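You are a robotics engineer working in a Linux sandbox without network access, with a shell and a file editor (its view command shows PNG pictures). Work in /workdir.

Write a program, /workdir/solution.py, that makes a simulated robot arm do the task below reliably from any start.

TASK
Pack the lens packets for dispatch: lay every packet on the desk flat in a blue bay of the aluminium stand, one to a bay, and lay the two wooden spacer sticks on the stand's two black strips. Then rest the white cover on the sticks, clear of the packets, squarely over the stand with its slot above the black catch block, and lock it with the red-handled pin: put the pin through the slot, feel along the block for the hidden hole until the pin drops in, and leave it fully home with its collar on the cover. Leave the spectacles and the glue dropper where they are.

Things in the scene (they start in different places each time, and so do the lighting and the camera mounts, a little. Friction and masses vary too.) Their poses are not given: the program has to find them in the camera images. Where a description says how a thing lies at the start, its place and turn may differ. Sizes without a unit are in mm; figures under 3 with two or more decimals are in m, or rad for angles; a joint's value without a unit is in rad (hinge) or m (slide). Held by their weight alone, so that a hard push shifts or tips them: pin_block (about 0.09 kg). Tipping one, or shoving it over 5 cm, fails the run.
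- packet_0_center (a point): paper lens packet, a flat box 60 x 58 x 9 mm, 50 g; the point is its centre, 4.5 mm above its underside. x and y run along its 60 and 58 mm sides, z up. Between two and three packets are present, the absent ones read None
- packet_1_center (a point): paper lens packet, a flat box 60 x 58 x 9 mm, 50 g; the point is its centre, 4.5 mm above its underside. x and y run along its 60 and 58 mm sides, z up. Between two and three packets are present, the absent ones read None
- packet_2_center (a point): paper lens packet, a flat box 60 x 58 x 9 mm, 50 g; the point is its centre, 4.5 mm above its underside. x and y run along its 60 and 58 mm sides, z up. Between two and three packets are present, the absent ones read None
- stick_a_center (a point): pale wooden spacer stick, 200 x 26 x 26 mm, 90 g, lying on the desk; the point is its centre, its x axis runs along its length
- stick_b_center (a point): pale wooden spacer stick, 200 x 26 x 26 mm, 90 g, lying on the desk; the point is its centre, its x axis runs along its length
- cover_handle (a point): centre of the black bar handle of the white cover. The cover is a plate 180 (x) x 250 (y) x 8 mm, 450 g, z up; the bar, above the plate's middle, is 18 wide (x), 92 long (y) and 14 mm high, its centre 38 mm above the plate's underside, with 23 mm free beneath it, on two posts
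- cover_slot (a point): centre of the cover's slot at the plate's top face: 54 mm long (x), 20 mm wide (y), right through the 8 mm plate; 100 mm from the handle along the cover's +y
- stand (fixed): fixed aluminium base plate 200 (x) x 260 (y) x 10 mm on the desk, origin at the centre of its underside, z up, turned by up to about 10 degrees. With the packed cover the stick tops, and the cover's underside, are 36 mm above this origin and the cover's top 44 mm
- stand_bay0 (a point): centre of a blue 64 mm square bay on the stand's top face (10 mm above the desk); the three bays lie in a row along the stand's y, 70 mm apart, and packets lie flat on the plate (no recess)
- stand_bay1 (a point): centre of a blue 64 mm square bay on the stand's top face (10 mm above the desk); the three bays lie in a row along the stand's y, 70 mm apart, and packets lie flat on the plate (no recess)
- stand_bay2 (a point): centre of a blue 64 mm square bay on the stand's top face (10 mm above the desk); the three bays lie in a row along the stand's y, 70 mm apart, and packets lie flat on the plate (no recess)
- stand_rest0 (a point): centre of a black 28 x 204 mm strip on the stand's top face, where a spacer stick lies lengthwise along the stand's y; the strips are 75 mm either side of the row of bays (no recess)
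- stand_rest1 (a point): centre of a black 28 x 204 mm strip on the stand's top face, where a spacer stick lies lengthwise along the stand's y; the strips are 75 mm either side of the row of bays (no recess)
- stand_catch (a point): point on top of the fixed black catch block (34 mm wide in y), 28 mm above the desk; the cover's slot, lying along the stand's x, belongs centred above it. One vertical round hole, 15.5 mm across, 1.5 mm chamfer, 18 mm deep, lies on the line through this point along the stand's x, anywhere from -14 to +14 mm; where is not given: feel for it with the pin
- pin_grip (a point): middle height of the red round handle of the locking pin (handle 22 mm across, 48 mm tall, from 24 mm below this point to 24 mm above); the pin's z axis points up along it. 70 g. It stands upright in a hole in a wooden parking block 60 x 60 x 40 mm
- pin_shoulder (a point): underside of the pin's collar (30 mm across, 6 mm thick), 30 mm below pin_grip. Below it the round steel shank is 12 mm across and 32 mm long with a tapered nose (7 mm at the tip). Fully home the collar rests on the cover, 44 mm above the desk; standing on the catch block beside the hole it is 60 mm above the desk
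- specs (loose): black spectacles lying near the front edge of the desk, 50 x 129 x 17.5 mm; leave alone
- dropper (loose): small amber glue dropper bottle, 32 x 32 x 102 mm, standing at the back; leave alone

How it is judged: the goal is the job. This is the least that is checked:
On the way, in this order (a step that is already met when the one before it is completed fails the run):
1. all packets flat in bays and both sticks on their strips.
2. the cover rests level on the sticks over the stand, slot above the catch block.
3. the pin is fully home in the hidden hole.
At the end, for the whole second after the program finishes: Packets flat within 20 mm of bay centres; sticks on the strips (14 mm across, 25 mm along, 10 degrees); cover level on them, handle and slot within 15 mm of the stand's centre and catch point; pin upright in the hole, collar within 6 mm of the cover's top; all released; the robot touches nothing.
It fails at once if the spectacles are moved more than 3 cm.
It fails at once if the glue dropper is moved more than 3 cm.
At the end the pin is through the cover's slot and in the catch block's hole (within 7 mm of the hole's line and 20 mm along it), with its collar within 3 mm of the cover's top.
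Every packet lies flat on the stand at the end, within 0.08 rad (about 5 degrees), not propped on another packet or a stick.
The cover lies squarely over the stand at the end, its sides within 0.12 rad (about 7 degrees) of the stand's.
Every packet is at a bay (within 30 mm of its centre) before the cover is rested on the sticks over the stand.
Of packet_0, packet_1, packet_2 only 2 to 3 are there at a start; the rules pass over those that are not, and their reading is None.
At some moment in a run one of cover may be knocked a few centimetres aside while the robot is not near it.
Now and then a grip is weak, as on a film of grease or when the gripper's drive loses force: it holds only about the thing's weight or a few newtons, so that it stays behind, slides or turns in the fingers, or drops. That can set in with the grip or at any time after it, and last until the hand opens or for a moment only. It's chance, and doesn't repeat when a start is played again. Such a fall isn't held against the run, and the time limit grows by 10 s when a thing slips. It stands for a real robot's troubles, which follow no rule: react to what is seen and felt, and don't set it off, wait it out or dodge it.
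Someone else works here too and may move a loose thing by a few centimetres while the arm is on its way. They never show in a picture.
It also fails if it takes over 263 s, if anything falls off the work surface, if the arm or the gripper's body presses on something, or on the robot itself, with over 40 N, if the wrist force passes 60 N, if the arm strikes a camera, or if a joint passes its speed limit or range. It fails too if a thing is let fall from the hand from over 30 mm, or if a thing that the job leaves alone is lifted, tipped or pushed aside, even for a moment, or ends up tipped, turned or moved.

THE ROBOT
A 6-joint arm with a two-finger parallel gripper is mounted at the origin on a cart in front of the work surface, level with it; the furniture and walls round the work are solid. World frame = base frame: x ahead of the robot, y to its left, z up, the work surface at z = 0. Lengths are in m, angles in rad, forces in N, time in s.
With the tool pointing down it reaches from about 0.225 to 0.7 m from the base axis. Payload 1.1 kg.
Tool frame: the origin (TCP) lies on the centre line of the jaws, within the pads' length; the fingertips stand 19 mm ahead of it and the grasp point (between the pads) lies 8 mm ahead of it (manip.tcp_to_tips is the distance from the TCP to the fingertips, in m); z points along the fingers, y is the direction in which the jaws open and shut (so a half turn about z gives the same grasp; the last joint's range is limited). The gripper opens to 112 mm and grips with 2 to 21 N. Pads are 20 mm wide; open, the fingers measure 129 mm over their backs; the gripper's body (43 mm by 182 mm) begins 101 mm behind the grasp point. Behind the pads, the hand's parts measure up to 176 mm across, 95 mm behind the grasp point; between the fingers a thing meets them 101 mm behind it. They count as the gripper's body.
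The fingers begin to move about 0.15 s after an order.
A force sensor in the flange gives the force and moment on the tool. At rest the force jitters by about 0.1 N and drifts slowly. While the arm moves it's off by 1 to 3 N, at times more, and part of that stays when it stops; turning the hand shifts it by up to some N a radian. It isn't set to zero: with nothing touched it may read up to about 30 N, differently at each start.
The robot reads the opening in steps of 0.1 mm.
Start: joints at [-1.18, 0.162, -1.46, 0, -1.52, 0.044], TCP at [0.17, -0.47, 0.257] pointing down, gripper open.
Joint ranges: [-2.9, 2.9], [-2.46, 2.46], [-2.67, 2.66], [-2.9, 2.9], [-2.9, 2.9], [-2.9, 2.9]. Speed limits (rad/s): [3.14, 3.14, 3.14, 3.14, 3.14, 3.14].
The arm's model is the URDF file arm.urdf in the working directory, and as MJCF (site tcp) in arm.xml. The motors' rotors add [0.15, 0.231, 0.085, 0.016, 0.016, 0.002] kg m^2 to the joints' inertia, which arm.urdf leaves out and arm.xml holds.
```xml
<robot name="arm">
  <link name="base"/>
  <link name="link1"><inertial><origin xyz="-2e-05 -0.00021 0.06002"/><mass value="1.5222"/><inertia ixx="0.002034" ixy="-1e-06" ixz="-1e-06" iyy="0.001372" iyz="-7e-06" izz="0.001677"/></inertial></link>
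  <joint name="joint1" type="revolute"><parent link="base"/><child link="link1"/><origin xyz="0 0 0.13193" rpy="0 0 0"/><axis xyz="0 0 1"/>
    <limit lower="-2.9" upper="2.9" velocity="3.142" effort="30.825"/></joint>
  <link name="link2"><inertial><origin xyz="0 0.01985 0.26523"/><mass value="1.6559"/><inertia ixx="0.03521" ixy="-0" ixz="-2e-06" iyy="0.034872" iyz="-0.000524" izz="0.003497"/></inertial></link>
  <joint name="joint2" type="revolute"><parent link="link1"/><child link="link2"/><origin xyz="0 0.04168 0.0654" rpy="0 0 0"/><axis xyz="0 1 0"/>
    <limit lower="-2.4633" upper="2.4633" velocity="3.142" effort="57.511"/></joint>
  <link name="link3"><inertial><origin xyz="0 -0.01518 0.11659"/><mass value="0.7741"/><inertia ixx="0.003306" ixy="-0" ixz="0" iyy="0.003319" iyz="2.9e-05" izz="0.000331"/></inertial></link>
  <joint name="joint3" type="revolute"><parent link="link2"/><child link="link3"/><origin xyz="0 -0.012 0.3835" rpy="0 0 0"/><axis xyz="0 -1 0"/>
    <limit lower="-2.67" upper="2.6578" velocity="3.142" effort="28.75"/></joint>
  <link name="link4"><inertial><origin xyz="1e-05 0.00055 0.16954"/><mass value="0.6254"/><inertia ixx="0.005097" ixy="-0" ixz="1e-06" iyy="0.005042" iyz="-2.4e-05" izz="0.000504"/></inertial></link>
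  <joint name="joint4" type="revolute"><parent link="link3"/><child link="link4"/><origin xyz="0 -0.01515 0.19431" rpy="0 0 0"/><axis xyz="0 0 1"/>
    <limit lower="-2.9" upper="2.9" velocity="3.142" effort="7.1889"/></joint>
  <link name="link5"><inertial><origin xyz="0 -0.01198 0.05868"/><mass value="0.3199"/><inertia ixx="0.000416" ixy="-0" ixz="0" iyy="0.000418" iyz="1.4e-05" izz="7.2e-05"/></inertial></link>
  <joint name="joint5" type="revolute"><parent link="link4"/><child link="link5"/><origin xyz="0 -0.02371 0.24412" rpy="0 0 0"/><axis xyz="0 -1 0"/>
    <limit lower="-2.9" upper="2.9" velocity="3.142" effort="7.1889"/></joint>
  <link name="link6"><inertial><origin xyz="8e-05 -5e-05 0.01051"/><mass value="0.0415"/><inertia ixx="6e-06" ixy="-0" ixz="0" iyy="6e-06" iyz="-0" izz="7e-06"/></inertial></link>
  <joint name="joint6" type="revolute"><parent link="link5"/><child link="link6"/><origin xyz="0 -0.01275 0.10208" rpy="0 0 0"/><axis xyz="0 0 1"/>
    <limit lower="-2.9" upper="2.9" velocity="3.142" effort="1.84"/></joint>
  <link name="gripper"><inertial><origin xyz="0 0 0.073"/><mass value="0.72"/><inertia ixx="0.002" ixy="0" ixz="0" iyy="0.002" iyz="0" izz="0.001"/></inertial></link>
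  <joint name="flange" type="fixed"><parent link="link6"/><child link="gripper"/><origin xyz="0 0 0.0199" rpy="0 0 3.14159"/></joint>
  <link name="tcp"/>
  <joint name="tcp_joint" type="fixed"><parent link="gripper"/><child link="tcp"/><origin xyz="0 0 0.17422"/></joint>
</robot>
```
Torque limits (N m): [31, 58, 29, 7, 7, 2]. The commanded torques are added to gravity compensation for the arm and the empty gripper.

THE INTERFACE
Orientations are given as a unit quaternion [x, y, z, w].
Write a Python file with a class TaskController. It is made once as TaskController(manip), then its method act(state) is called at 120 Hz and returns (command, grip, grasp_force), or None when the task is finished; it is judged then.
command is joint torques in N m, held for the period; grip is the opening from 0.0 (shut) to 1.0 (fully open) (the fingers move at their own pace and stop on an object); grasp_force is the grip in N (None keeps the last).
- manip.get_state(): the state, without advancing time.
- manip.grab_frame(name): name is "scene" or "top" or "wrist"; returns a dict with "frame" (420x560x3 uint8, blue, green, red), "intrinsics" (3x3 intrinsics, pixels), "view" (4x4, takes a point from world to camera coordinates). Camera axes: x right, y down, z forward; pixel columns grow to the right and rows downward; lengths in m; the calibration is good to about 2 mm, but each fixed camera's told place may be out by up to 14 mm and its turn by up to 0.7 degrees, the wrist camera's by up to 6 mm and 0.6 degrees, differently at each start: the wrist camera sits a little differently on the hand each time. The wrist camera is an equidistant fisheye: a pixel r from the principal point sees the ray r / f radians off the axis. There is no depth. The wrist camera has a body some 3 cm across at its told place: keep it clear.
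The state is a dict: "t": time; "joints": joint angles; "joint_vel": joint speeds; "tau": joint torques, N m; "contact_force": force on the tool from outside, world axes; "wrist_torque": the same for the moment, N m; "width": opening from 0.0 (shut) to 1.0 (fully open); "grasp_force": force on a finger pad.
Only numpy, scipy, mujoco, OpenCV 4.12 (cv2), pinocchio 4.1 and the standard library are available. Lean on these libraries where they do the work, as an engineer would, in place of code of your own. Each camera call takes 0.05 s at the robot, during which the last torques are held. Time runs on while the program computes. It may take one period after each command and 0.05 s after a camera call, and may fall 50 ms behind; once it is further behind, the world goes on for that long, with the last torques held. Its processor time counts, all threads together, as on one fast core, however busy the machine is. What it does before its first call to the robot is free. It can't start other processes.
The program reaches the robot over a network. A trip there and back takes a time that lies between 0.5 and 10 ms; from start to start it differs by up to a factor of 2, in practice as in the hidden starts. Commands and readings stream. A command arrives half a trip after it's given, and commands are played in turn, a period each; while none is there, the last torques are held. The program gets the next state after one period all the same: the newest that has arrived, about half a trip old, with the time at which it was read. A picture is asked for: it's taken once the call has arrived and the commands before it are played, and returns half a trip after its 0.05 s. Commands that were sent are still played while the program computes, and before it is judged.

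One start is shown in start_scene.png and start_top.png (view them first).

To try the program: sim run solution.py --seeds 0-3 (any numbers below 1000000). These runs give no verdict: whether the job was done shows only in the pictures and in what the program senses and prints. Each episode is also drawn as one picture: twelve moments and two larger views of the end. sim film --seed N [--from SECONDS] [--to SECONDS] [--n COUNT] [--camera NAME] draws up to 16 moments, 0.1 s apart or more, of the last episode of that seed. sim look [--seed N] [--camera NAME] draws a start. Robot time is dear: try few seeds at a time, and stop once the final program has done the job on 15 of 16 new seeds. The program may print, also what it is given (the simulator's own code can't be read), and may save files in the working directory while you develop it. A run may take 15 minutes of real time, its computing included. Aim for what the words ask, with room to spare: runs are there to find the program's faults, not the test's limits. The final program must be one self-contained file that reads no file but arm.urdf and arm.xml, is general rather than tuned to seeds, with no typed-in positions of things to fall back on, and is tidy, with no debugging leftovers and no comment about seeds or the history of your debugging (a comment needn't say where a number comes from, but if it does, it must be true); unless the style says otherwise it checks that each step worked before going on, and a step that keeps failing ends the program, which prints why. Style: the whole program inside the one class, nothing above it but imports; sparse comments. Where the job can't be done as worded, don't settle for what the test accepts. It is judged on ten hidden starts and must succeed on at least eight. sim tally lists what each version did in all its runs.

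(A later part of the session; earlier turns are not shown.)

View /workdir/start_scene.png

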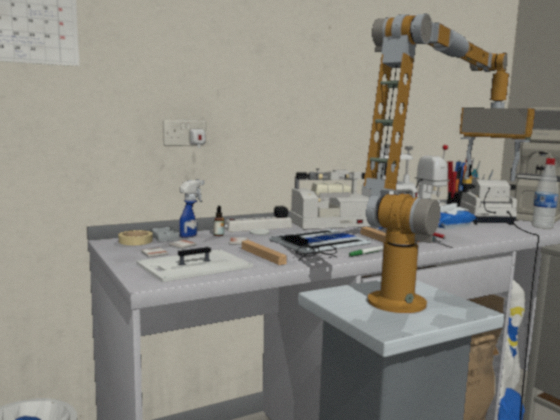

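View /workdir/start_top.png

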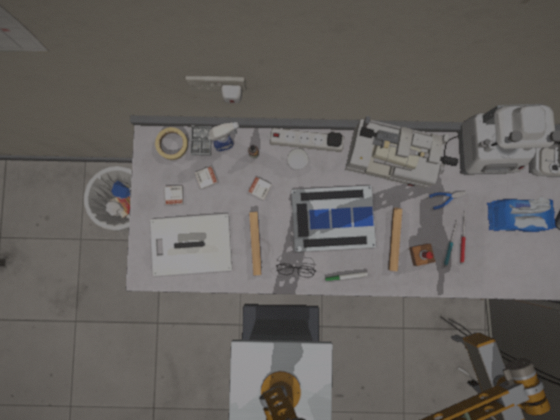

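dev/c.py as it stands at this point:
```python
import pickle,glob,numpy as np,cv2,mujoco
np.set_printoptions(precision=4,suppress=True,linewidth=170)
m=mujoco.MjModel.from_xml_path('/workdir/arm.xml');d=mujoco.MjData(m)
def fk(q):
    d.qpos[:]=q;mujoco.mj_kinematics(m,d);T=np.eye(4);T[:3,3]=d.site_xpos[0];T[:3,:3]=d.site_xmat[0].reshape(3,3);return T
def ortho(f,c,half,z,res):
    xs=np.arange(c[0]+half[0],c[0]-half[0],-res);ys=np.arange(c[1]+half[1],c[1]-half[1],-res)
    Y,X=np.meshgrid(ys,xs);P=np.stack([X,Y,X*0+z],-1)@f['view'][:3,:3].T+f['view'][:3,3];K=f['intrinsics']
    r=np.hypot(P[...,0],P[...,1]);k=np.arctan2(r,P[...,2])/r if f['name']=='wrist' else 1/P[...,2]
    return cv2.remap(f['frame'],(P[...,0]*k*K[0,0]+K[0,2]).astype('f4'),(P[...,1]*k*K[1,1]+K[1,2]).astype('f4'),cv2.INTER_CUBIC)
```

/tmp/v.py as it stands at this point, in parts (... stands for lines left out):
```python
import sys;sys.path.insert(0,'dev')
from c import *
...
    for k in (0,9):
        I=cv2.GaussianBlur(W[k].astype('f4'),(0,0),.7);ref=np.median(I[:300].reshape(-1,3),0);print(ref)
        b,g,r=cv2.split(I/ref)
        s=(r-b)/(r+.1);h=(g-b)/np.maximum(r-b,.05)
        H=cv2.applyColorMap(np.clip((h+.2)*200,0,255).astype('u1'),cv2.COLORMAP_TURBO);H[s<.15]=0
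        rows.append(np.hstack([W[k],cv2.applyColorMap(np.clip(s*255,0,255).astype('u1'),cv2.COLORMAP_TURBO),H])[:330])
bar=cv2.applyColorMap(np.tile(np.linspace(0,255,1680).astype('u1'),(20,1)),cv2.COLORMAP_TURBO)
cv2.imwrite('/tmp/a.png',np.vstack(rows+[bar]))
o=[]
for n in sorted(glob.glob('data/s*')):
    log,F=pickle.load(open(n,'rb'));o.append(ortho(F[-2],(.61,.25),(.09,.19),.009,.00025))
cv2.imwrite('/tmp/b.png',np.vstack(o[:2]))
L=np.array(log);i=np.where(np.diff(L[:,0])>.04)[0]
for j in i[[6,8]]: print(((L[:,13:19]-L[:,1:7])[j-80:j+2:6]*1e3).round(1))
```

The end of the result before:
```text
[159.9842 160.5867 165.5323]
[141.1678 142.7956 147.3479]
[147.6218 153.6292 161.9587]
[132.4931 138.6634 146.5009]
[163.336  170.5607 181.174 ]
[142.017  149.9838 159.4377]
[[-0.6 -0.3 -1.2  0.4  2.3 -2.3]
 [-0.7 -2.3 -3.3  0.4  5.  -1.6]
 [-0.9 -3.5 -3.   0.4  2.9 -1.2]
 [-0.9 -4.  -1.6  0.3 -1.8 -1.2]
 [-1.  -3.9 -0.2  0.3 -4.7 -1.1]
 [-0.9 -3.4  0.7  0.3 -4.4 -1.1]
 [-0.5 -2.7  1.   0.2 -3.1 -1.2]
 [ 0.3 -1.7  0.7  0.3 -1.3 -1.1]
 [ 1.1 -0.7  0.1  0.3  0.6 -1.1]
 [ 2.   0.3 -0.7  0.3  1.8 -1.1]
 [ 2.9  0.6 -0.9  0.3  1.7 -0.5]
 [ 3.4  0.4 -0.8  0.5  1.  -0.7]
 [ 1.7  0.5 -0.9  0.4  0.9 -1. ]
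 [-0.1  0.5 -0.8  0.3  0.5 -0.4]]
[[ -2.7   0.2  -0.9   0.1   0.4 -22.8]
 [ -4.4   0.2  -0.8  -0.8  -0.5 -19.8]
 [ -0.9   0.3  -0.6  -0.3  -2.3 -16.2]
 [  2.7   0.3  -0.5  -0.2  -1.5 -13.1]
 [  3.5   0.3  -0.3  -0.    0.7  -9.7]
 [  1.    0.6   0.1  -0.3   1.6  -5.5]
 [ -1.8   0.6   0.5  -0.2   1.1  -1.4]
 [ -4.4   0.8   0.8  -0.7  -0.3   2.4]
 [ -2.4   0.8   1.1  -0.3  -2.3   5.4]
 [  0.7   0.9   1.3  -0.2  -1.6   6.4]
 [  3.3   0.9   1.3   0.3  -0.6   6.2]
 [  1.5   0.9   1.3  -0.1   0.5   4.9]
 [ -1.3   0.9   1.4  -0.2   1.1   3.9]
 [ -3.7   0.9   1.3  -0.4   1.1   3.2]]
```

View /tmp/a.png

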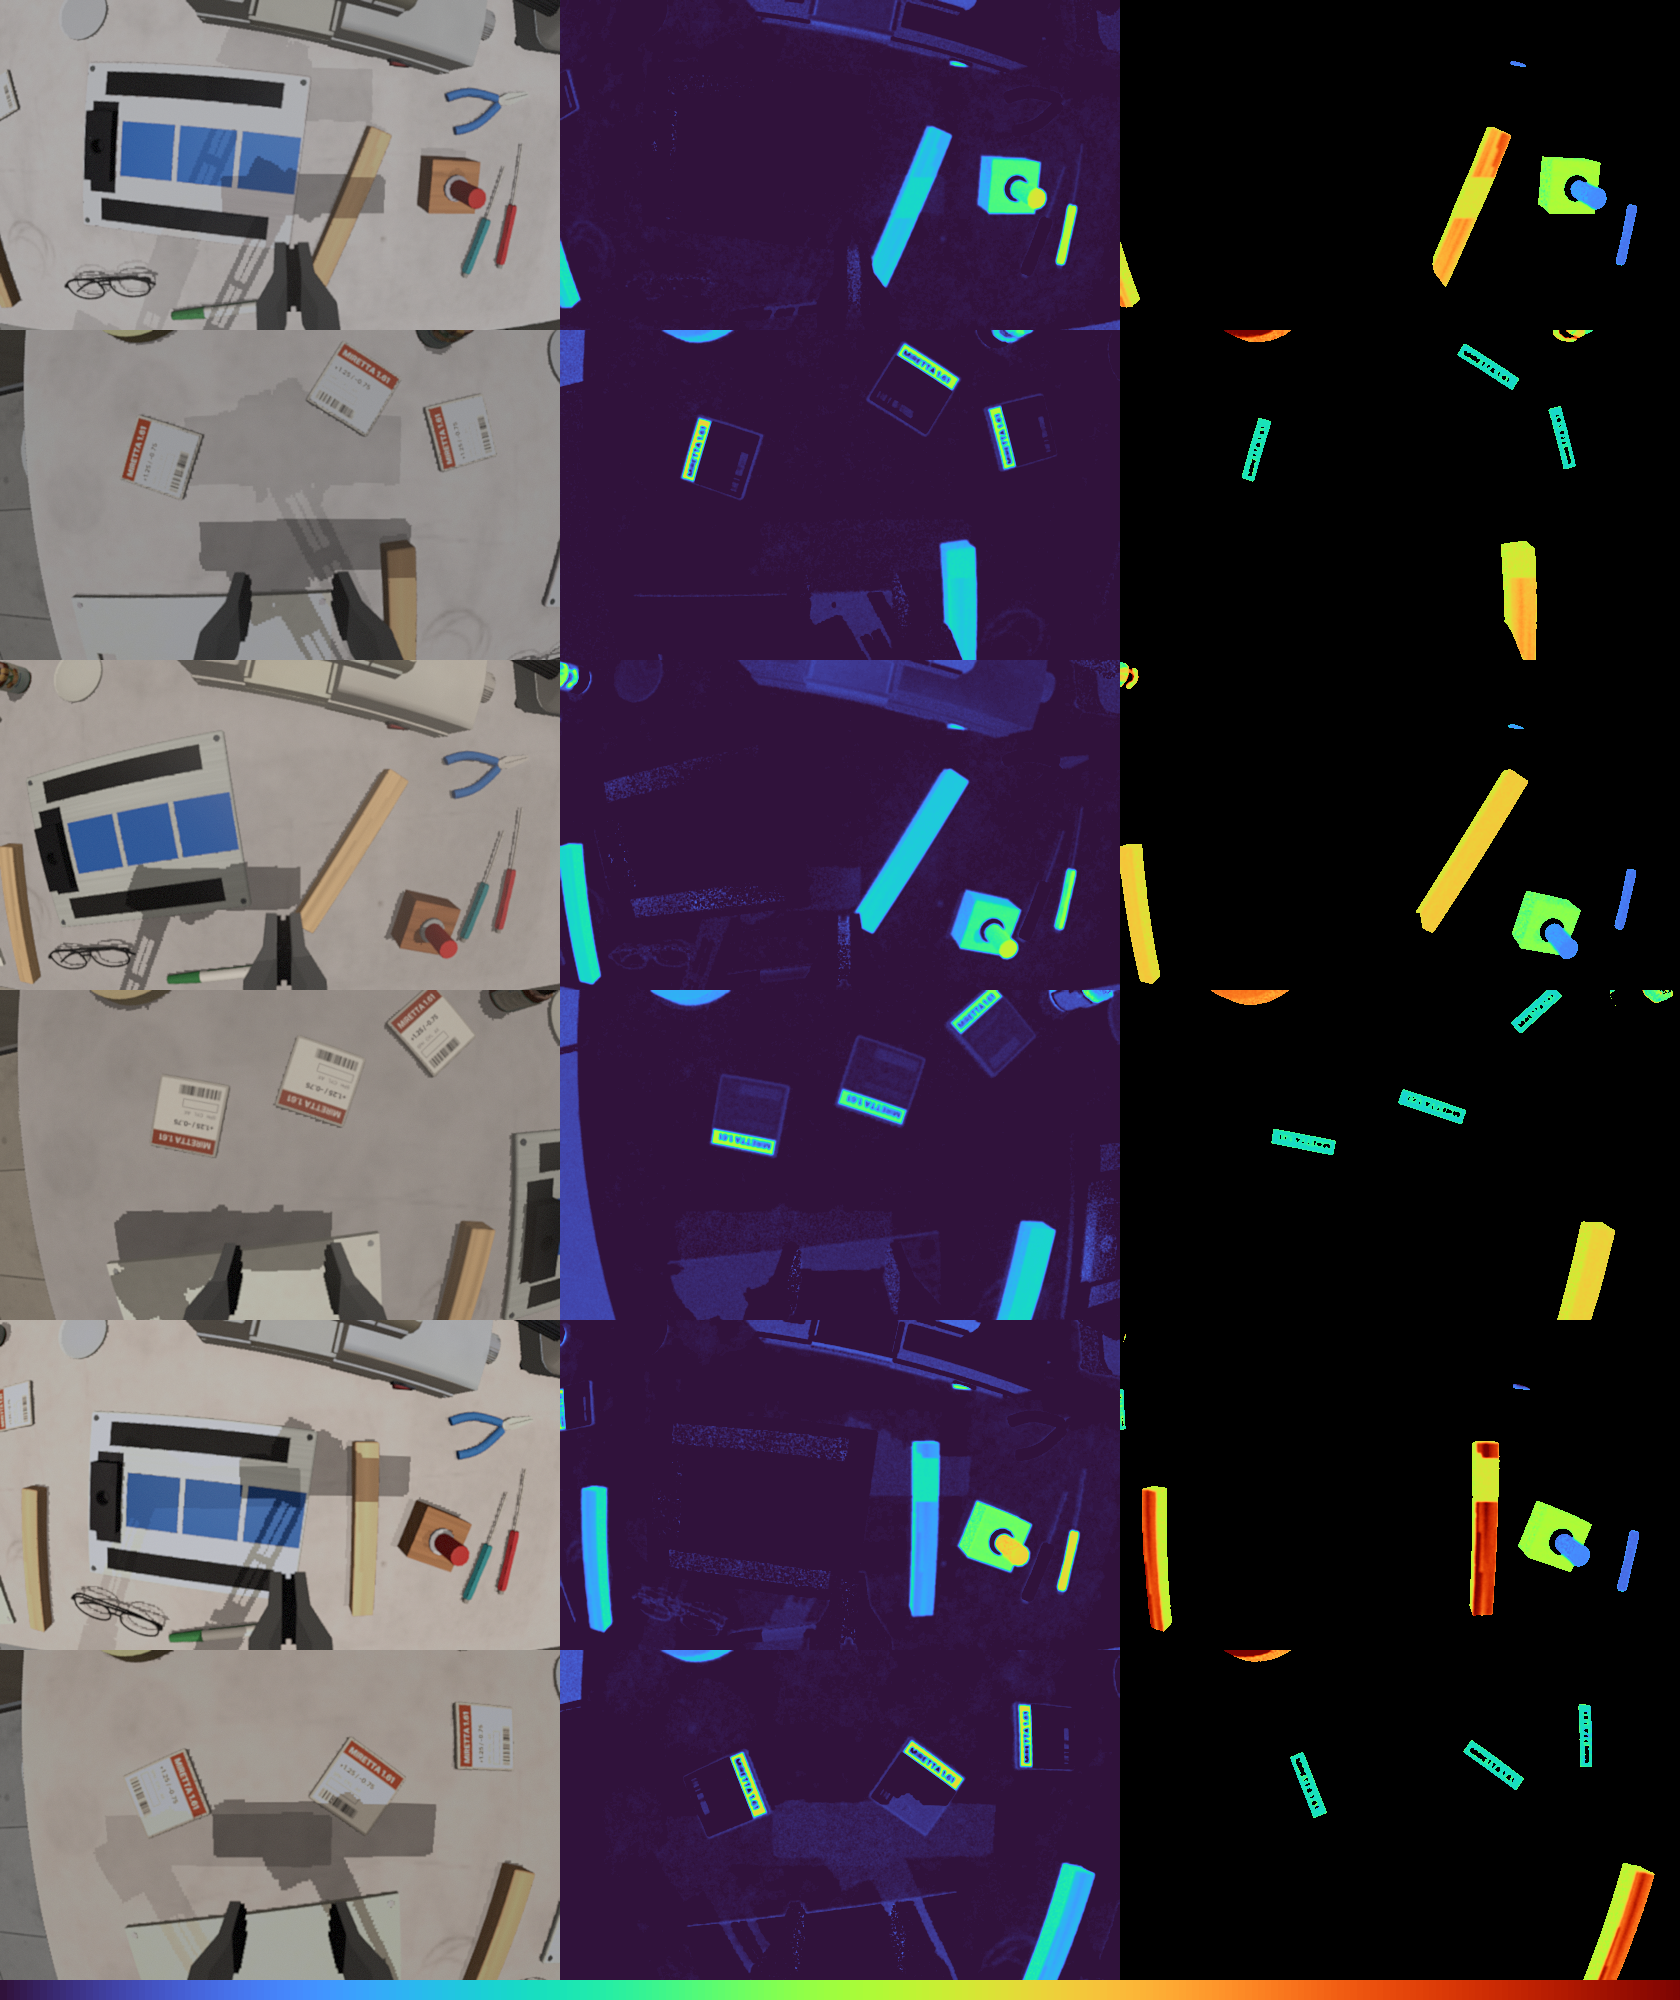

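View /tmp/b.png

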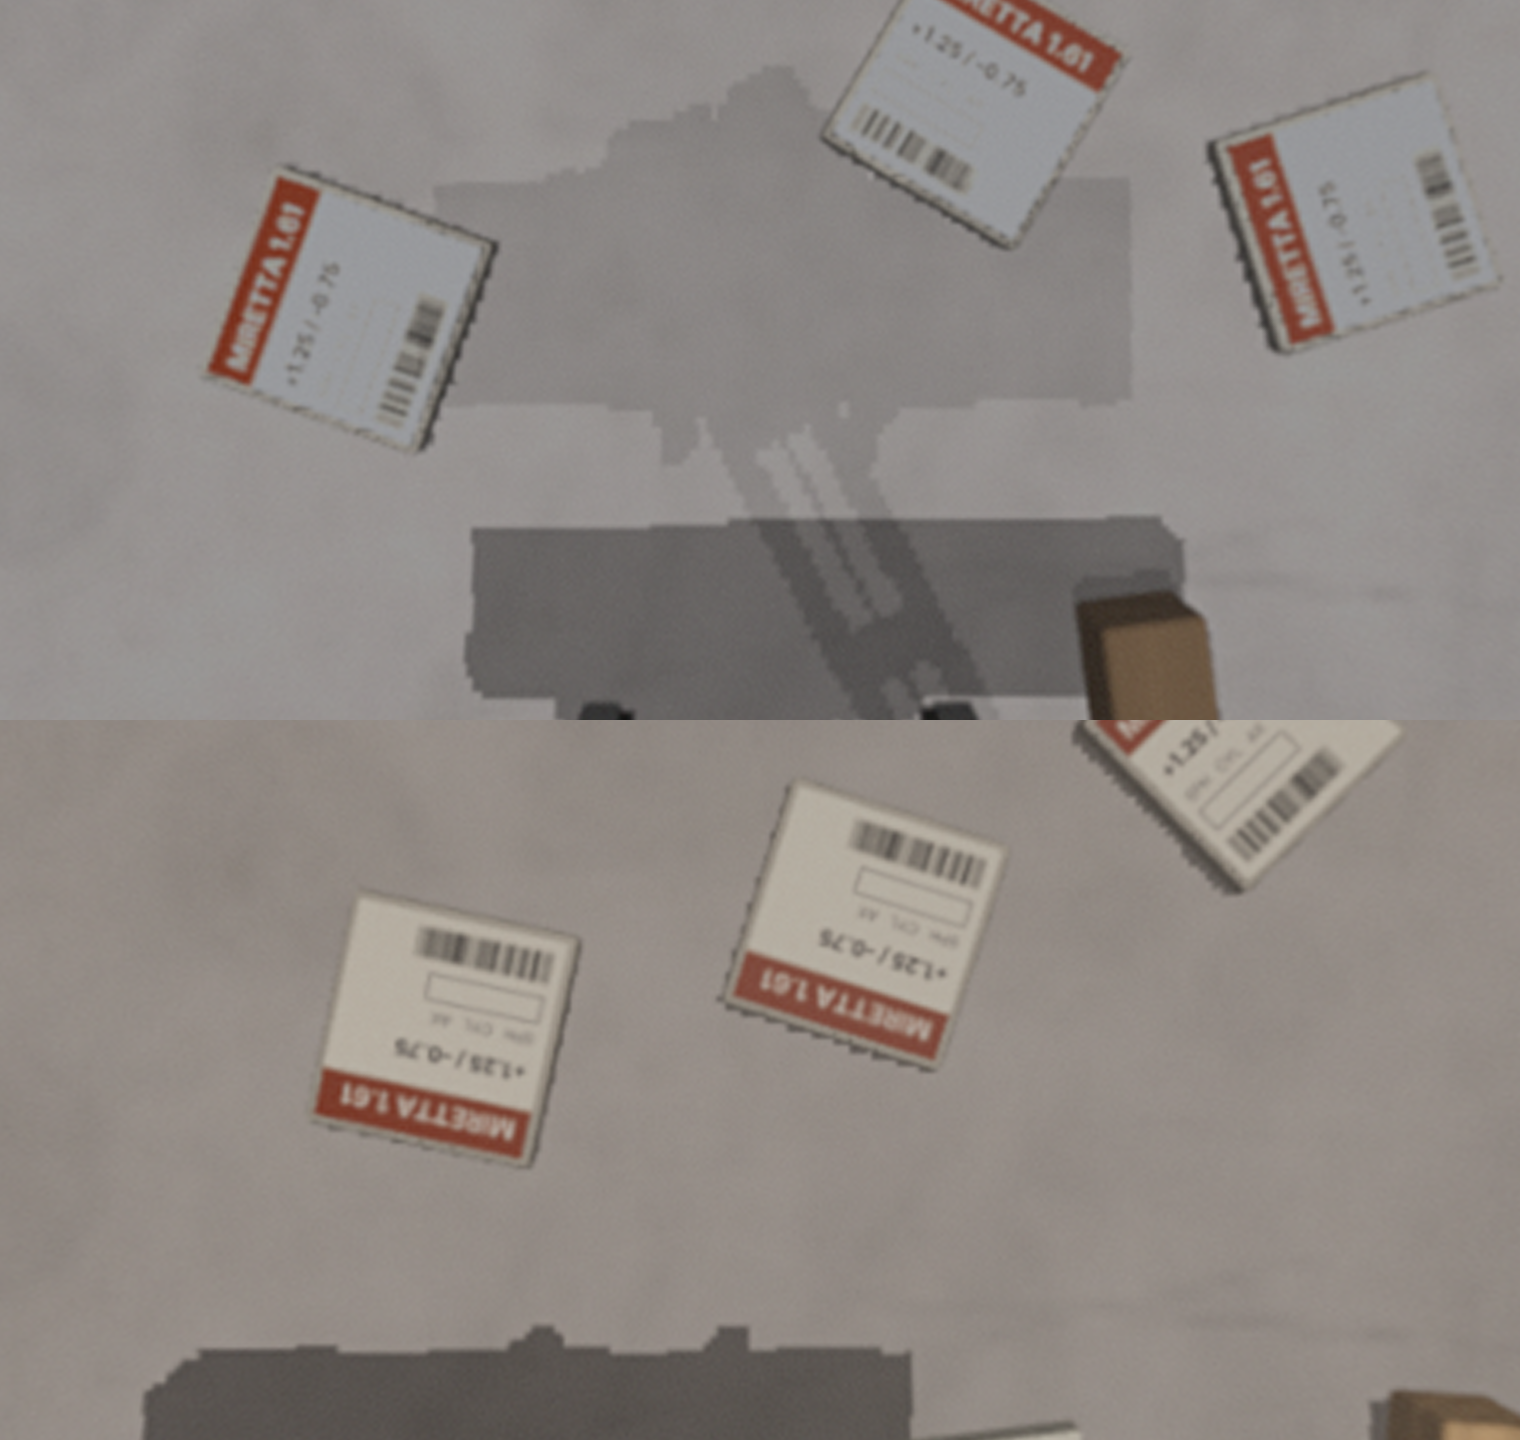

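```bash
cd /workdir; cat >> dev/c.py <<'EOF'
def plot(series,name='/tmp/a.png',W=1500,H=190):
    out=[]
    for lab,ys in series:
        im=np.full((H,W,3),255,'u1');ys=np.atleast_2d(ys);lo,hi=ys.min(),ys.max()+1e-9
        y0=int(H-5-(0-lo)/(hi-lo)*(H-10));cv2.line(im,(0,y0),(W,y0),(200,200,200))
        for y,c in zip(ys,[(200,0,0),(0,0,200),(0,150,0),(0,0,0),(200,0,200),(0,150,200)]):
            cv2.polylines(im,[np.c_[np.linspace(0,W-1,len(y)),H-5-(y-lo)/(hi-lo)*(H-10)].astype('i4')],False,c,1,cv2.LINE_AA)
        cv2.putText(im,f'{lab} {lo:.4g}..{hi:.4g}',(5,15),0,.5,(0,0,0));im[-1]=0;out.append(im)
    cv2.imwrite(name,np.vstack(out))
EOF
cat > /tmp/v.py <<'EOF'
import sys;sys.path.insert(0,'dev')
from c import *
log,F=pickle.load(open(sorted(glob.glob('data/s*'))[-1],'rb'));L=np.array(log)
q=L[:,1:7];v=L[:,7:13];fd=np.gradient(q,axis=0)*120;ok=np.r_[0,0,np.convolve(np.diff(L[:,0])>.01,np.ones(9),'same')[1:]]==0
for j in range(6):
    a=np.gradient(v[:,j])*120;print(j,'vel lag',np.linalg.lstsq(a[ok,None],(fd[:,j]-v[:,j])[ok],rcond=None)[0])
s=slice(700,1500);e=L[:,13:19]-q
log,F=pickle.load(open(sorted(glob.glob('data/p*'))[-1],'rb'));P=np.array(log)[500:780]
plot([('e%d'%j,e[s,j]) for j in range(6)]+[('v0',[v[s,0],L[s,19]]),('P v0',[P[:,7],P[:,19]]),('P tau',[P[:,25],P[:,31]])])
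EOF
python /tmp/v.py
```

View /tmp/a.png

```text
0 vel lag [-0.0005]
1 vel lag [0.0015]
2 vel lag [0.0016]
3 vel lag [0.0109]
4 vel lag [0.0006]
5 vel lag [0.0007]
```

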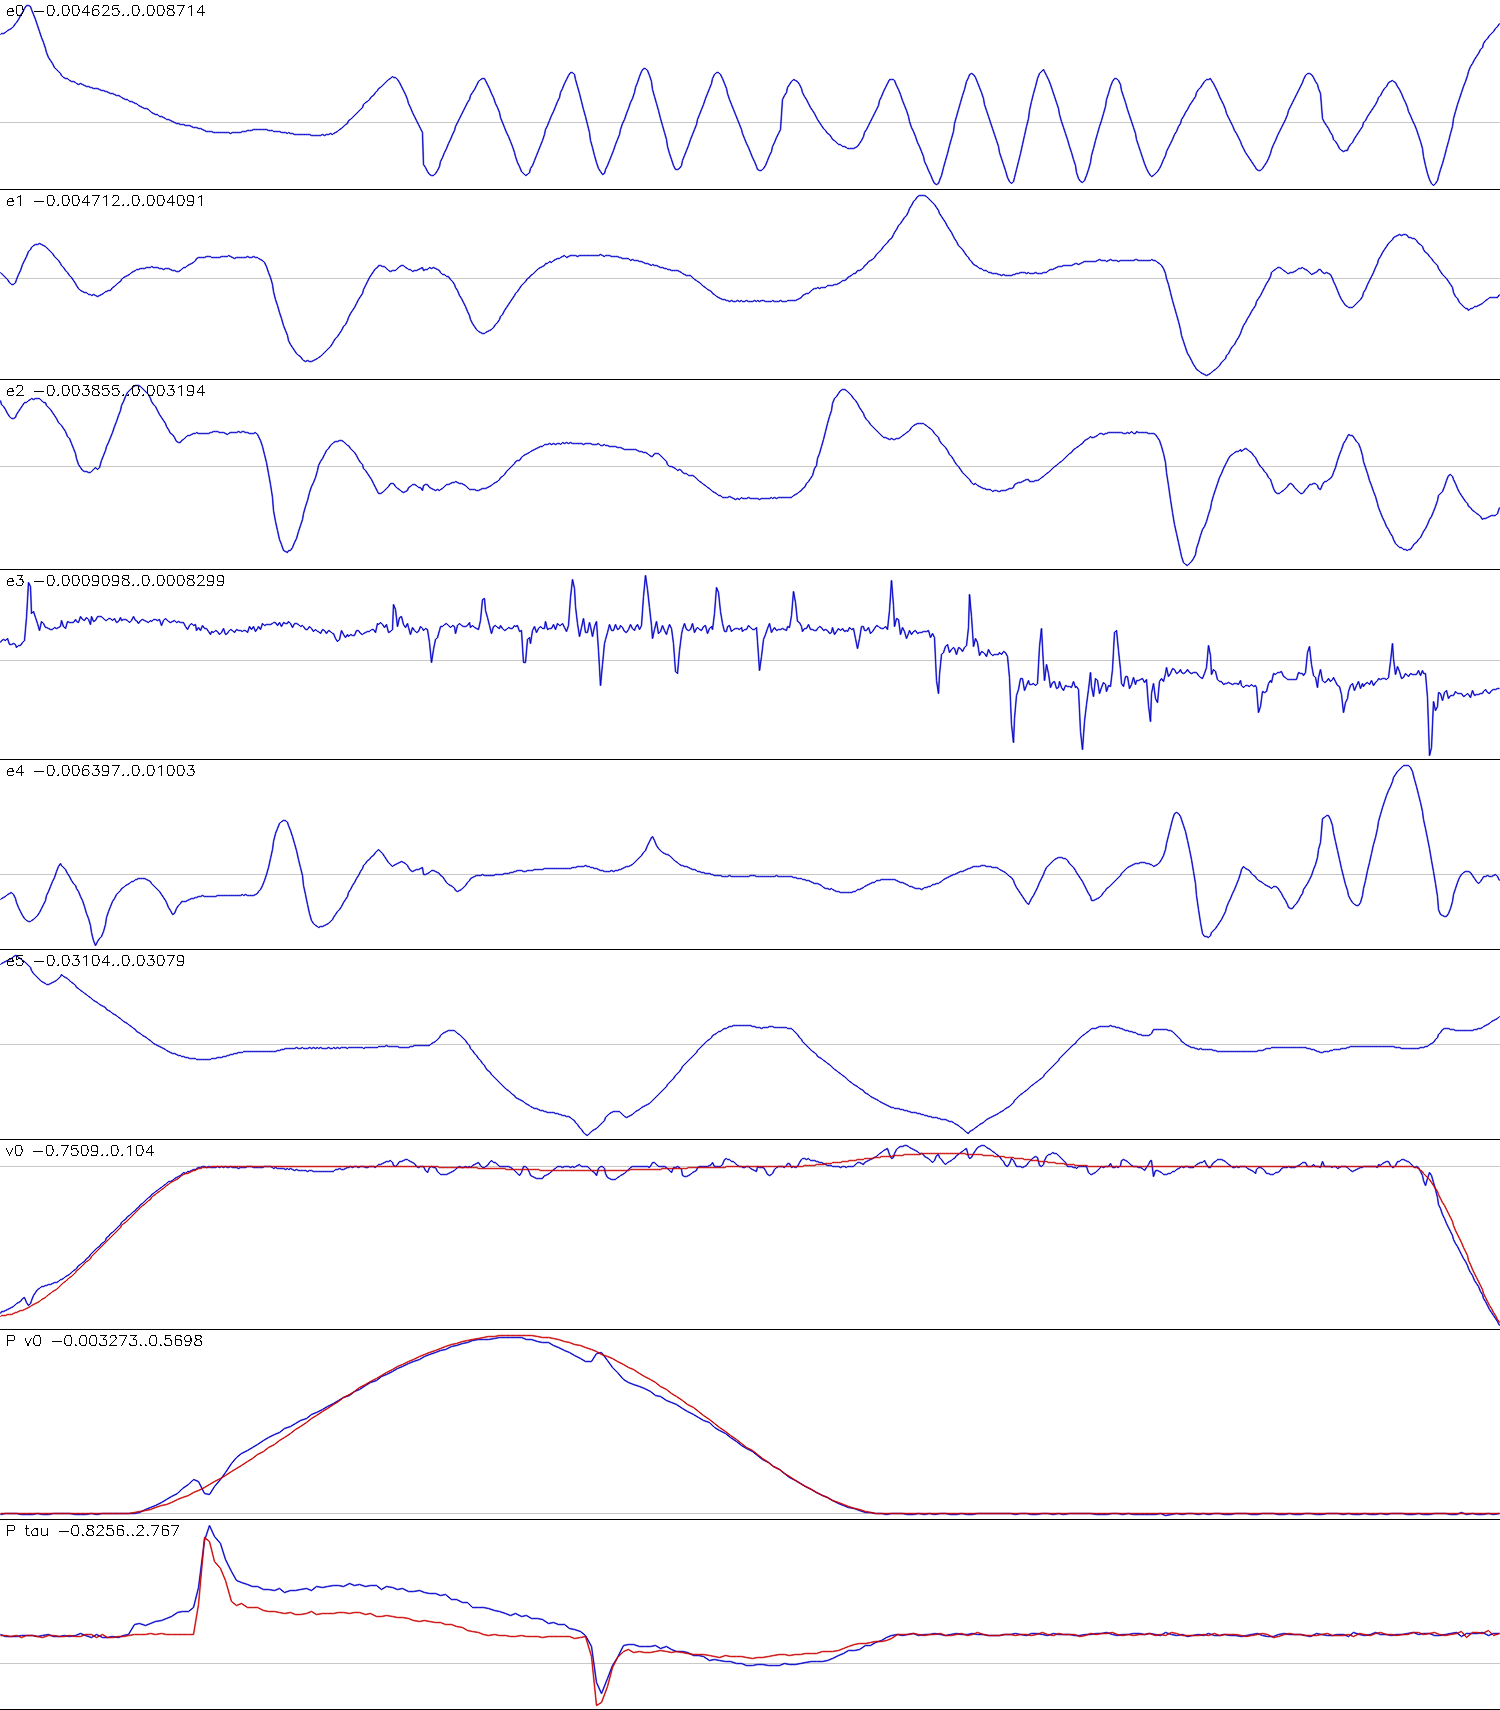

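```bash
cd /workdir; cat > /tmp/v.py <<'EOF'
import sys;sys.path.insert(0,'dev')
from c import *
log,F=pickle.load(open(sorted(glob.glob('data/s*'))[-1],'rb'));L=np.array(log)
log,F=pickle.load(open(sorted(glob.glob('data/p*'))[-1],'rb'));P=np.array(log)
S=[]
for A in (L[850:1150],P[480:1100],P[1100:1900]):
    q=A[:,1:7];v=A[:,7:13];dt=np.diff(A[:,0])[:,None]
    g=q[1:]-q[0]-np.cumsum((v[1:]+v[:-1])/2*dt,0)
    S+=[('v, dq',[v[1:,0],np.diff(q[:,0])/dt[:,0]]),('gap',g.T[:5]),('e',(A[:,13]-q[:,0]))]
plot(S)
EOF
python /tmp/v.py
```

View /tmp/a.png

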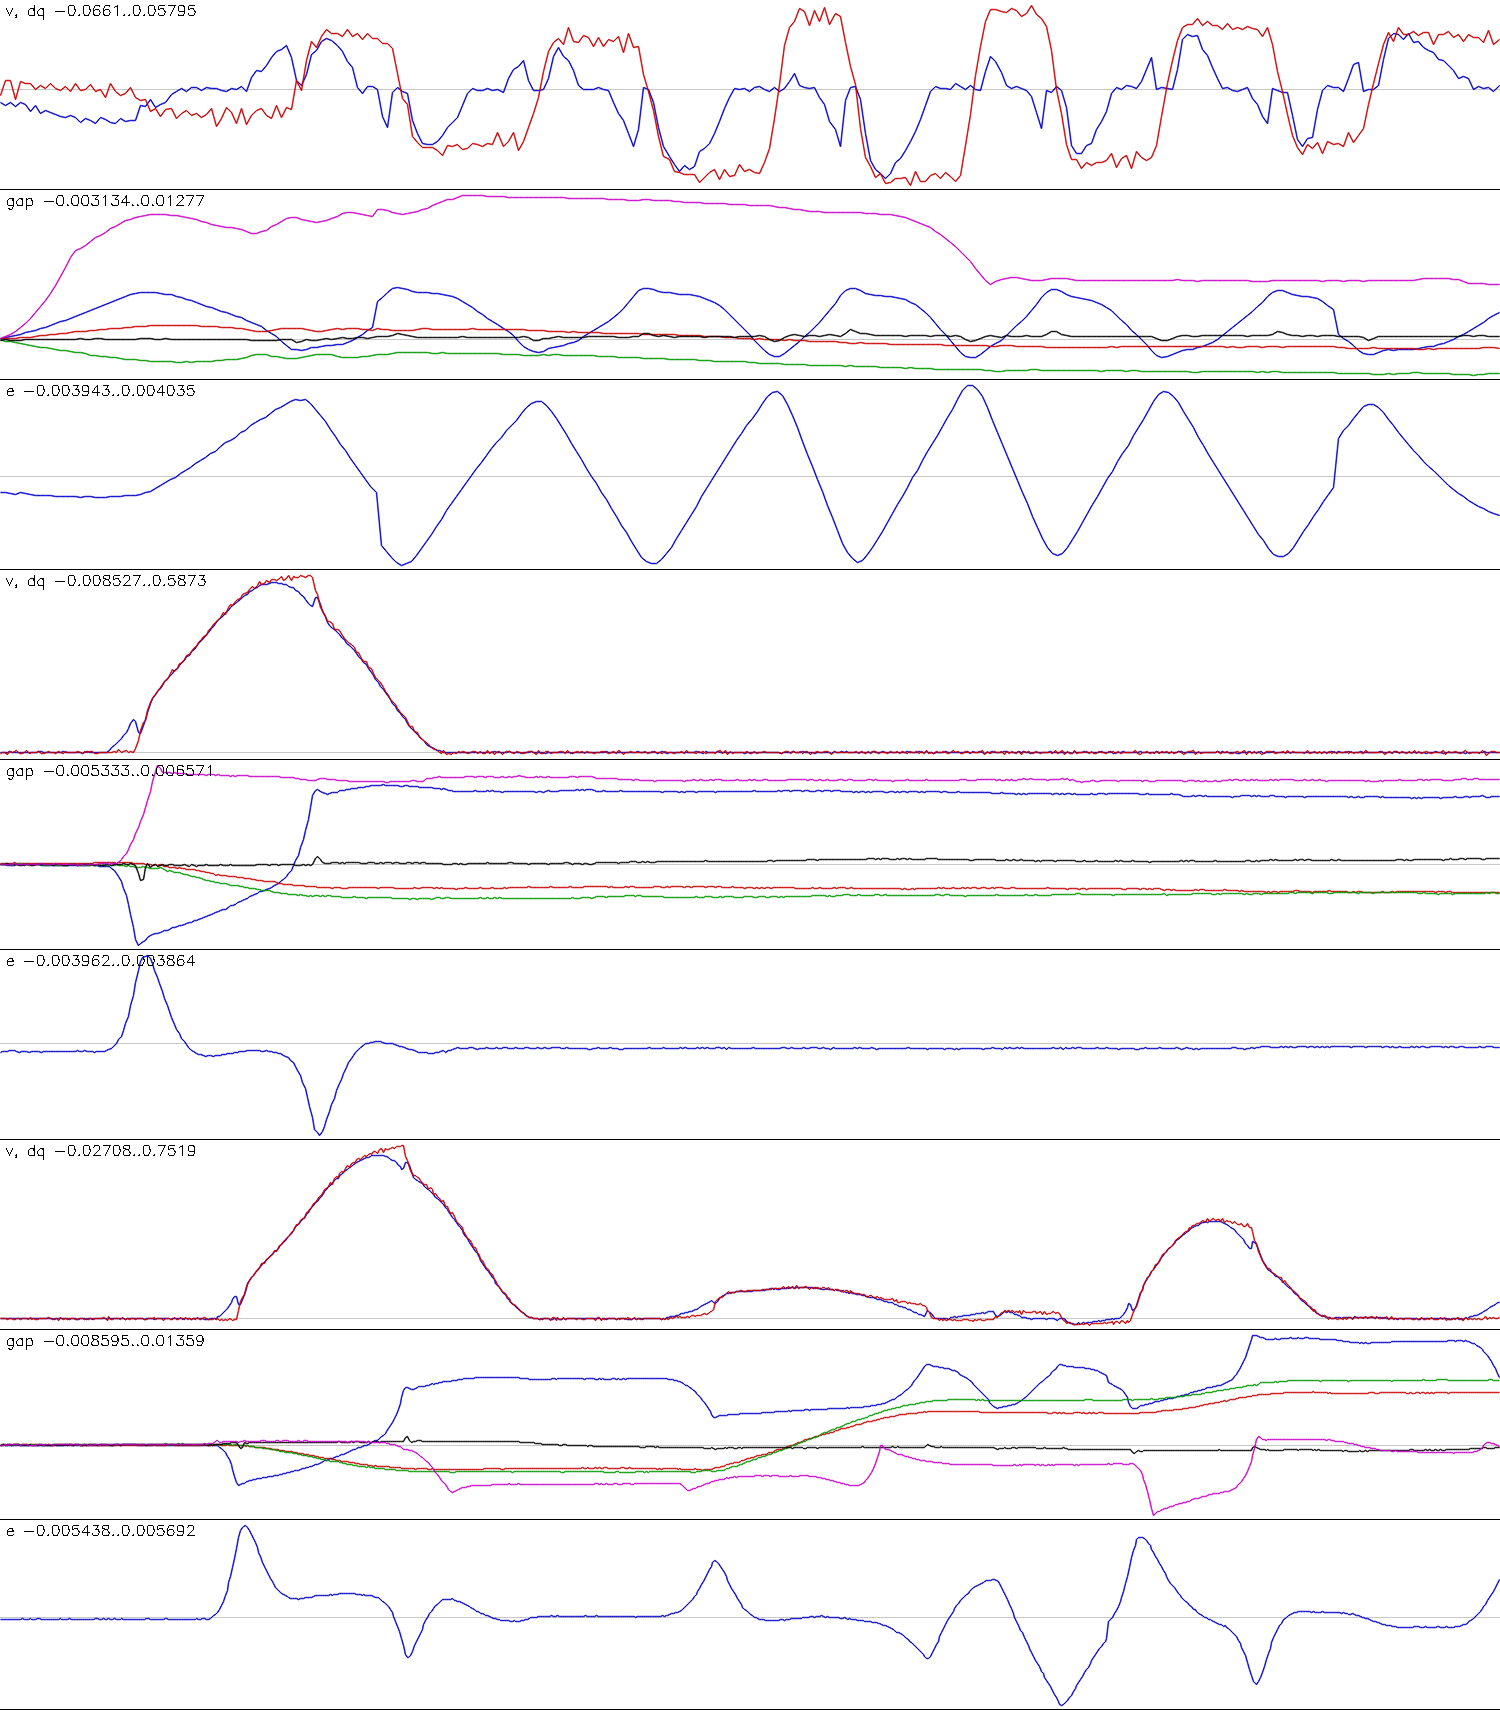

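```bash
cd /workdir; cat > dev/servo2.py <<'EOF'
import numpy as np, itertools
from multiprocessing import Pool
np.set_printoptions(precision=2,suppress=True,linewidth=170)
def run(P,Jl,Jm,FC,FV,K,extra):
    # vectorised over random cases, one joint with backlash
    KP,KD,KL,KI,comp,lam,dead=P;rg=np.random.default_rng(0);n=200
    fs=rg.uniform(.8,1.25,n);dl=rg.integers(4,20,n);gap=rg.uniform(.002,.0033,n);dq=rg.choice([.003,.02,.1,.5],n)*rg.uniform(.5,1.5,n);T=np.maximum(.5,np.sqrt(dq*.5/.25));JL=Jl*rg.uniform(.9,1.2,n)
    q=rg.uniform(-1,1,n)*gap;qm=q*0;v=q*0;vm=q*0;I=q*0;M=Jl+Jm;Q=np.zeros((4,n));E=[];qp=q.copy();vl=q*0;h=1/1200;qdp=q*0;vdp=q*0;ix=np.arange(n)
    for k in range(420):
        u=np.minimum(k/120/T,1);qd=dq*u**3*(10-15*u+6*u*u);vd=dq*30*u*u*(1-u)**2/T;ad=dq*60*u*(1-u)*(1-2*u)/T/T
        qq=q+rg.normal(0,2e-5,n);vv=vm+rg.normal(0,.0012,n);e=qd-vd*.012-qq;vl+=.6*((e-qp)*120-vl) if k else 0;qp=e
        sp=(KP*M+extra)*e;I=np.clip(I+KI*sp/120*(abs(e)>dead),-FC,FC)
        tau=M*(ad+KD*(vd-ad*.012-vv)+KL*vl)+sp+I+FV*vd+comp*FC*np.tanh((vd+lam*e)/.02)
        Q=np.vstack([tau,Q[:3]]);E.append(abs(e))
        for s in range(10):
            t=Q[np.maximum(0,(dl-s+9)//10),ix];x=qm-q;p=np.sign(x)*np.maximum(abs(x)-gap,0);c=K*p+(p!=0)*K*.004*(vm-v);c=np.where(c*p>0,c,0)
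            w=vm+h*(t-c-FV*fs*vm)/Jm;vm=np.sign(w)*np.maximum(abs(w)-h*FC*fs/Jm,0);v=v+h*(c-.3*JL*v)/JL;q=q+h*v;qm=qm+h*vm
    E=np.array(E)*1e3;k=(T*120).astype(int);a=np.array([E[k[i]+20:k[i]+60,i].max() for i in range(n)]);b=E[-150:].max(0)
    return np.r_[E.max(),np.median(a),np.percentile(a,95),np.median(b),np.percentile(b,95)]
def f(P): return P,run(P,.65,.15,.57,.9,5000,0),run(P,.031,.016,.135,.6,800,10)
if __name__=='__main__':
    G=[(450,32,0,5,.75,15,0),(400,32,0,4,0,0,0)]+list(itertools.product((250,450),(20,32,45),(0,10,20,30),(0,2),(.75,),(0,6),(0,)))
    R=Pool(4).map(f,G)
    for r in R[:2]+sorted(R,key=lambda r:r[1][1:].sum())[:20]: print(*r)
EOF
python dev/servo2.py
```

```text
(450, 32, 0, 5, 0.75, 15, 0) [153.71   4.39  15.3    4.47  31.91] [8.47 4.25 5.72 3.78 4.71]
(400, 32, 0, 4, 0, 0, 0) [247.41   3.71  15.86   4.02  36.09] [11.22  2.62  5.21  3.91  5.63]
(450, 20, 30, 0, 0.75, 6, 0) [3.26 2.21 2.65 2.11 2.53] [6.76 3.09 4.1  2.73 3.33]
(450, 20, 30, 2, 0.75, 6, 0) [3.74 2.35 2.96 2.25 2.66] [5.45 2.7  3.92 2.91 3.79]
(450, 20, 30, 0, 0.75, 0, 0) [3.42 2.49 3.12 2.22 2.61] [6.76 3.87 5.84 3.34 5.41]
(450, 20, 20, 0, 0.75, 6, 0) [4.03 2.38 2.87 2.38 2.89] [6.87 3.23 4.07 2.79 3.53]
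(450, 20, 30, 2, 0.75, 0, 0) [3.69 2.36 3.12 2.38 2.82] [5.18 3.15 4.15 2.92 3.91]
(250, 20, 30, 2, 0.75, 6, 0) [3.94 2.34 3.   2.51 3.05] [6.4  2.97 3.54 2.71 3.76]
(250, 20, 30, 0, 0.75, 6, 0) [3.72 2.65 3.39 2.29 2.69] [9.24 3.56 4.88 3.   3.98]
(450, 20, 20, 0, 0.75, 0, 0) [4.   2.69 3.27 2.38 2.87] [6.87 3.92 5.85 3.36 5.5 ]
(250, 20, 20, 2, 0.75, 6, 0) [4.56 2.51 2.99 2.64 3.2 ] [6.38 2.95 3.53 2.64 3.72]
(450, 20, 20, 2, 0.75, 0, 0) [4.33 2.51 3.39 2.6  3.08] [5.74 3.19 4.12 2.86 3.94]
(450, 20, 20, 2, 0.75, 6, 0) [4.26 2.65 3.37 2.58 3.07] [5.75 2.71 4.06 3.   3.9 ]
(250, 20, 20, 0, 0.75, 6, 0) [3.91 2.86 3.57 2.44 2.84] [9.52 3.45 4.86 3.05 4.  ]
(250, 20, 30, 2, 0.75, 0, 0) [4.37 2.6  3.35 2.54 3.64] [6.4  3.39 4.76 3.05 4.17]
(450, 20, 10, 0, 0.75, 6, 0) [5.06 2.61 3.23 2.77 3.52] [6.98 3.26 4.09 2.93 3.71]
(450, 20, 10, 0, 0.75, 0, 0) [5.18 2.9  3.46 2.63 3.21] [6.98 3.87 5.75 3.41 5.54]
(250, 20, 10, 2, 0.75, 6, 0) [5.47 2.74 3.23 2.86 3.44] [6.88 2.96 3.62 2.52 3.61]
(250, 20, 10, 0, 0.75, 6, 0) [4.84 3.09 3.74 2.6  3.09] [9.79 3.61 4.78 3.17 4.04]
(250, 20, 20, 2, 0.75, 0, 0) [4.58 2.83 3.49 2.72 3.73] [6.39 3.15 4.66 2.85 4.23]
(250, 20, 10, 2, 0.75, 0, 0) [5.51 3.01 3.74 2.71 3.64] [6.86 3.07 4.55 2.77 4.08]
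(450, 20, 10, 2, 0.75, 0, 0) [5.42 2.81 3.88 2.96 3.53] [6.74 3.21 4.29 2.9  4.15]
```

```bash
cd /workdir; python - <<'EOF'
import sys;sys.path.insert(0,'dev')
from servo2 import *
for P in [(450,20,18,2,.75,6,0),(450,14,24,2,.75,6,0),(450,10,28,2,.75,6,0),(450,16,30,2,.75,6,0),(450,16,30,0,.75,10,0),(450,16,26,2,.9,10,0),(600,16,30,2,.75,6,0)]: print(*f(P))
EOF
cat > /tmp/v.py <<'EOF'
import sys;sys.path.insert(0,'dev')
from c import *
o=[]
for n in sorted(glob.glob('data/s*'))[:2]:
    log,F=pickle.load(open(n,'rb'));o.append(np.hstack([ortho(F[0],(.66,.0),(.16,.45),z,.001) for z in (0,.18)]))
    for k in (2,5): o.append(np.zeros((1,1800,3),'u1'))
log,F=pickle.load(open(sorted(glob.glob('data/s*'))[1],'rb'))
f=F[1]
im=cv2.resize(f['frame'],None,fx=5,fy=5,interpolation=cv2.INTER_CUBIC)
for (x,y) in [(.75,.19),(.72,-.21)]:
  for z in np.arange(0,.25,.05):
    p=f['intrinsics']@(f['view']@[x,y,z,1])[:3];cv2.circle(im,tuple((p[:2]/p[2]*5+2).astype(int)),4,(0,0,255),-1)
o.append(im[750:1400,500:2300])
cv2.imwrite('/tmp/a.png',np.vstack(o))
EOF
python /tmp/v.py
```

View /tmp/a.png

```text
(450, 20, 18, 2, 0.75, 6, 0) [4.43 2.72 3.46 2.65 3.19] [5.94 2.74 4.08 3.02 3.94]
(450, 14, 24, 2, 0.75, 6, 0) [3.75 2.43 3.1  2.36 2.83] [5.57 2.71 3.97 3.   3.99]
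(450, 10, 28, 2, 0.75, 6, 0) [3.28 2.29 2.89 2.19 2.66] [5.61 2.68 4.2  2.98 4.2 ]
(450, 16, 30, 2, 0.75, 6, 0) [3.35 2.3  2.91 2.19 2.59] [5.5  2.71 4.   2.91 3.86]
(450, 16, 30, 0, 0.75, 10, 0) [3.11 2.03 2.38 2.04 2.43] [6.81 2.84 3.65 2.7  3.89]
(450, 16, 26, 2, 0.9, 10, 0) [3.65 2.28 2.83 2.29 2.78] [5.31 2.91 4.35 3.05 4.59]
(600, 16, 30, 2, 0.75, 6, 0) [3.54 2.33 2.82 2.24 2.75] [5.38 2.91 4.28 3.02 4.56]
```

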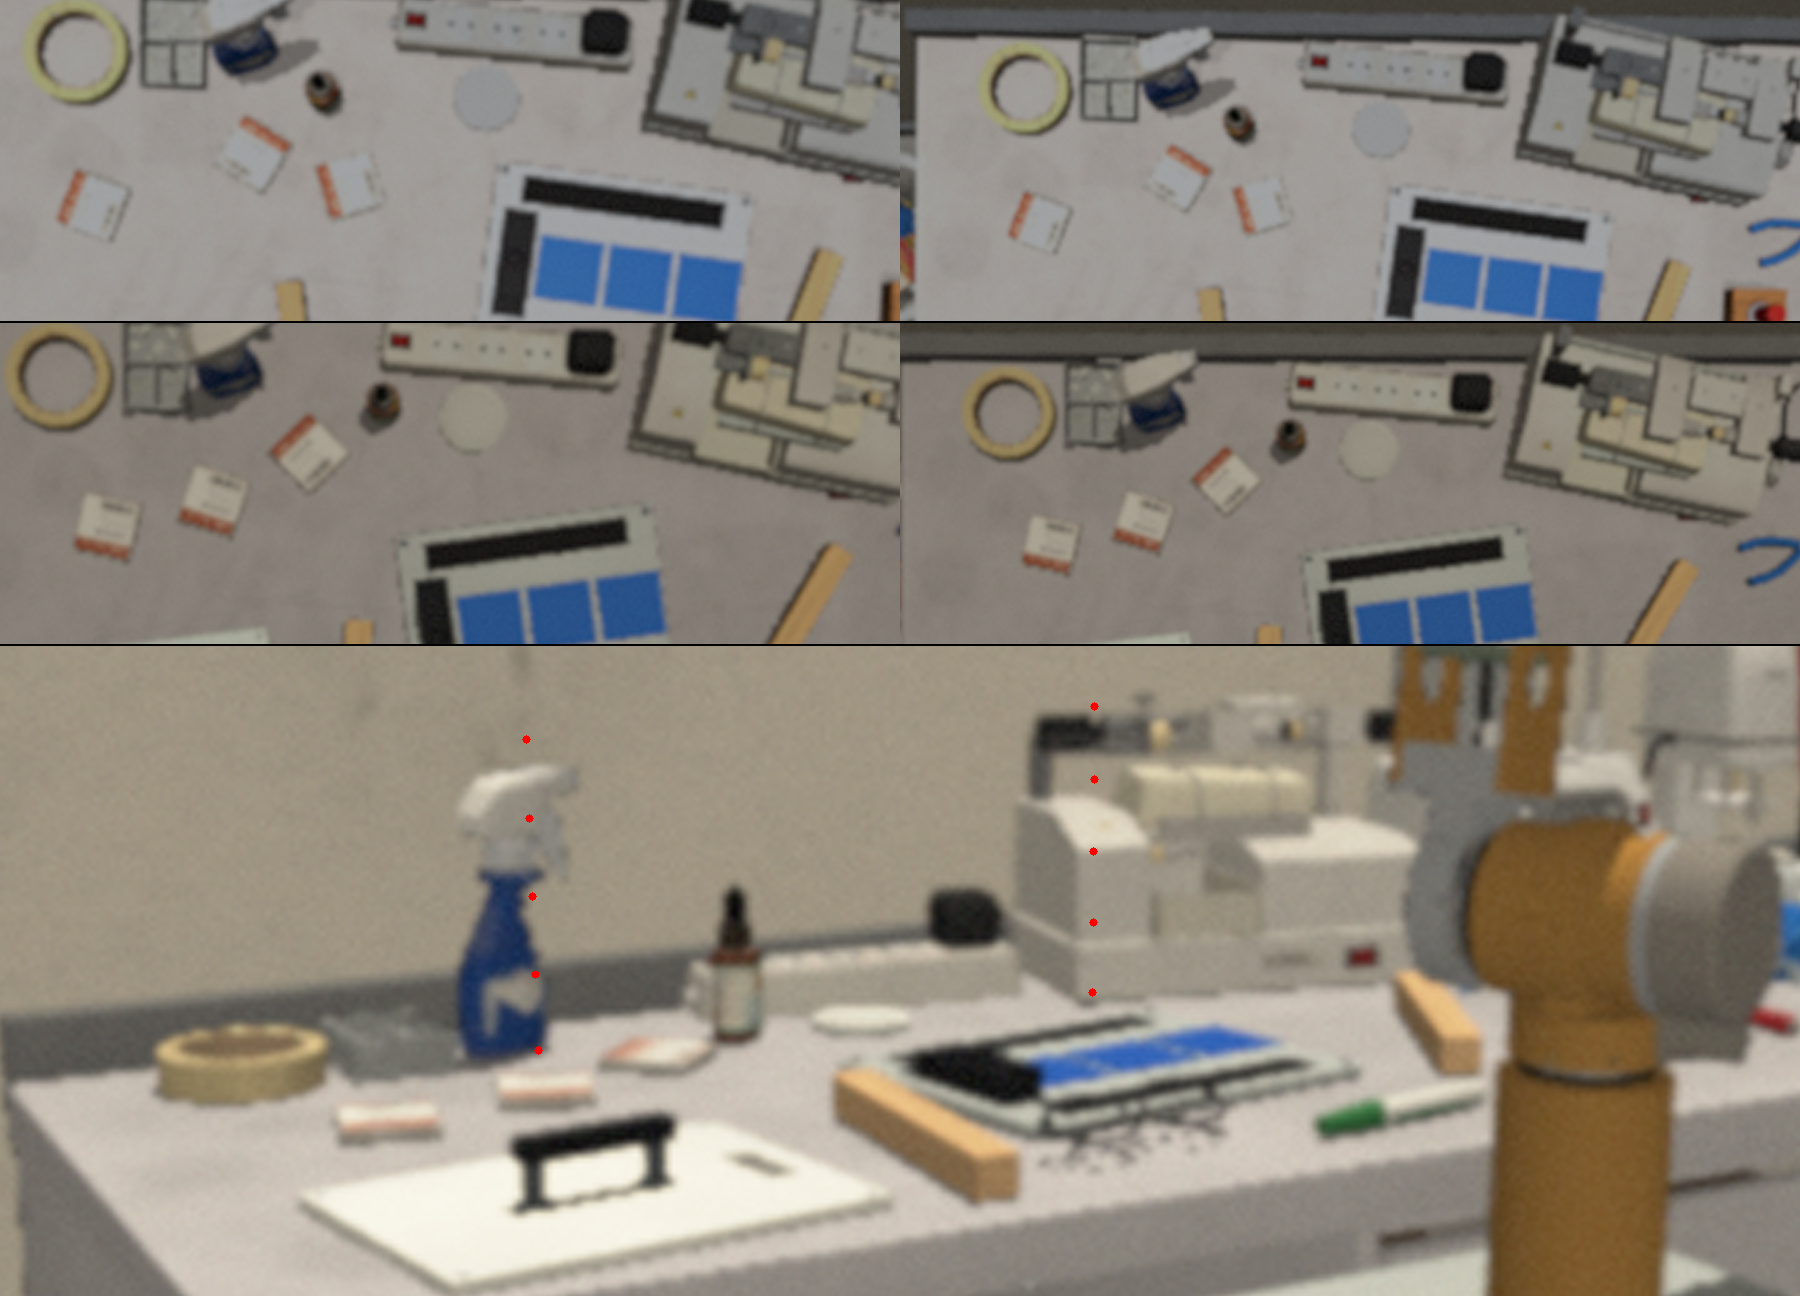

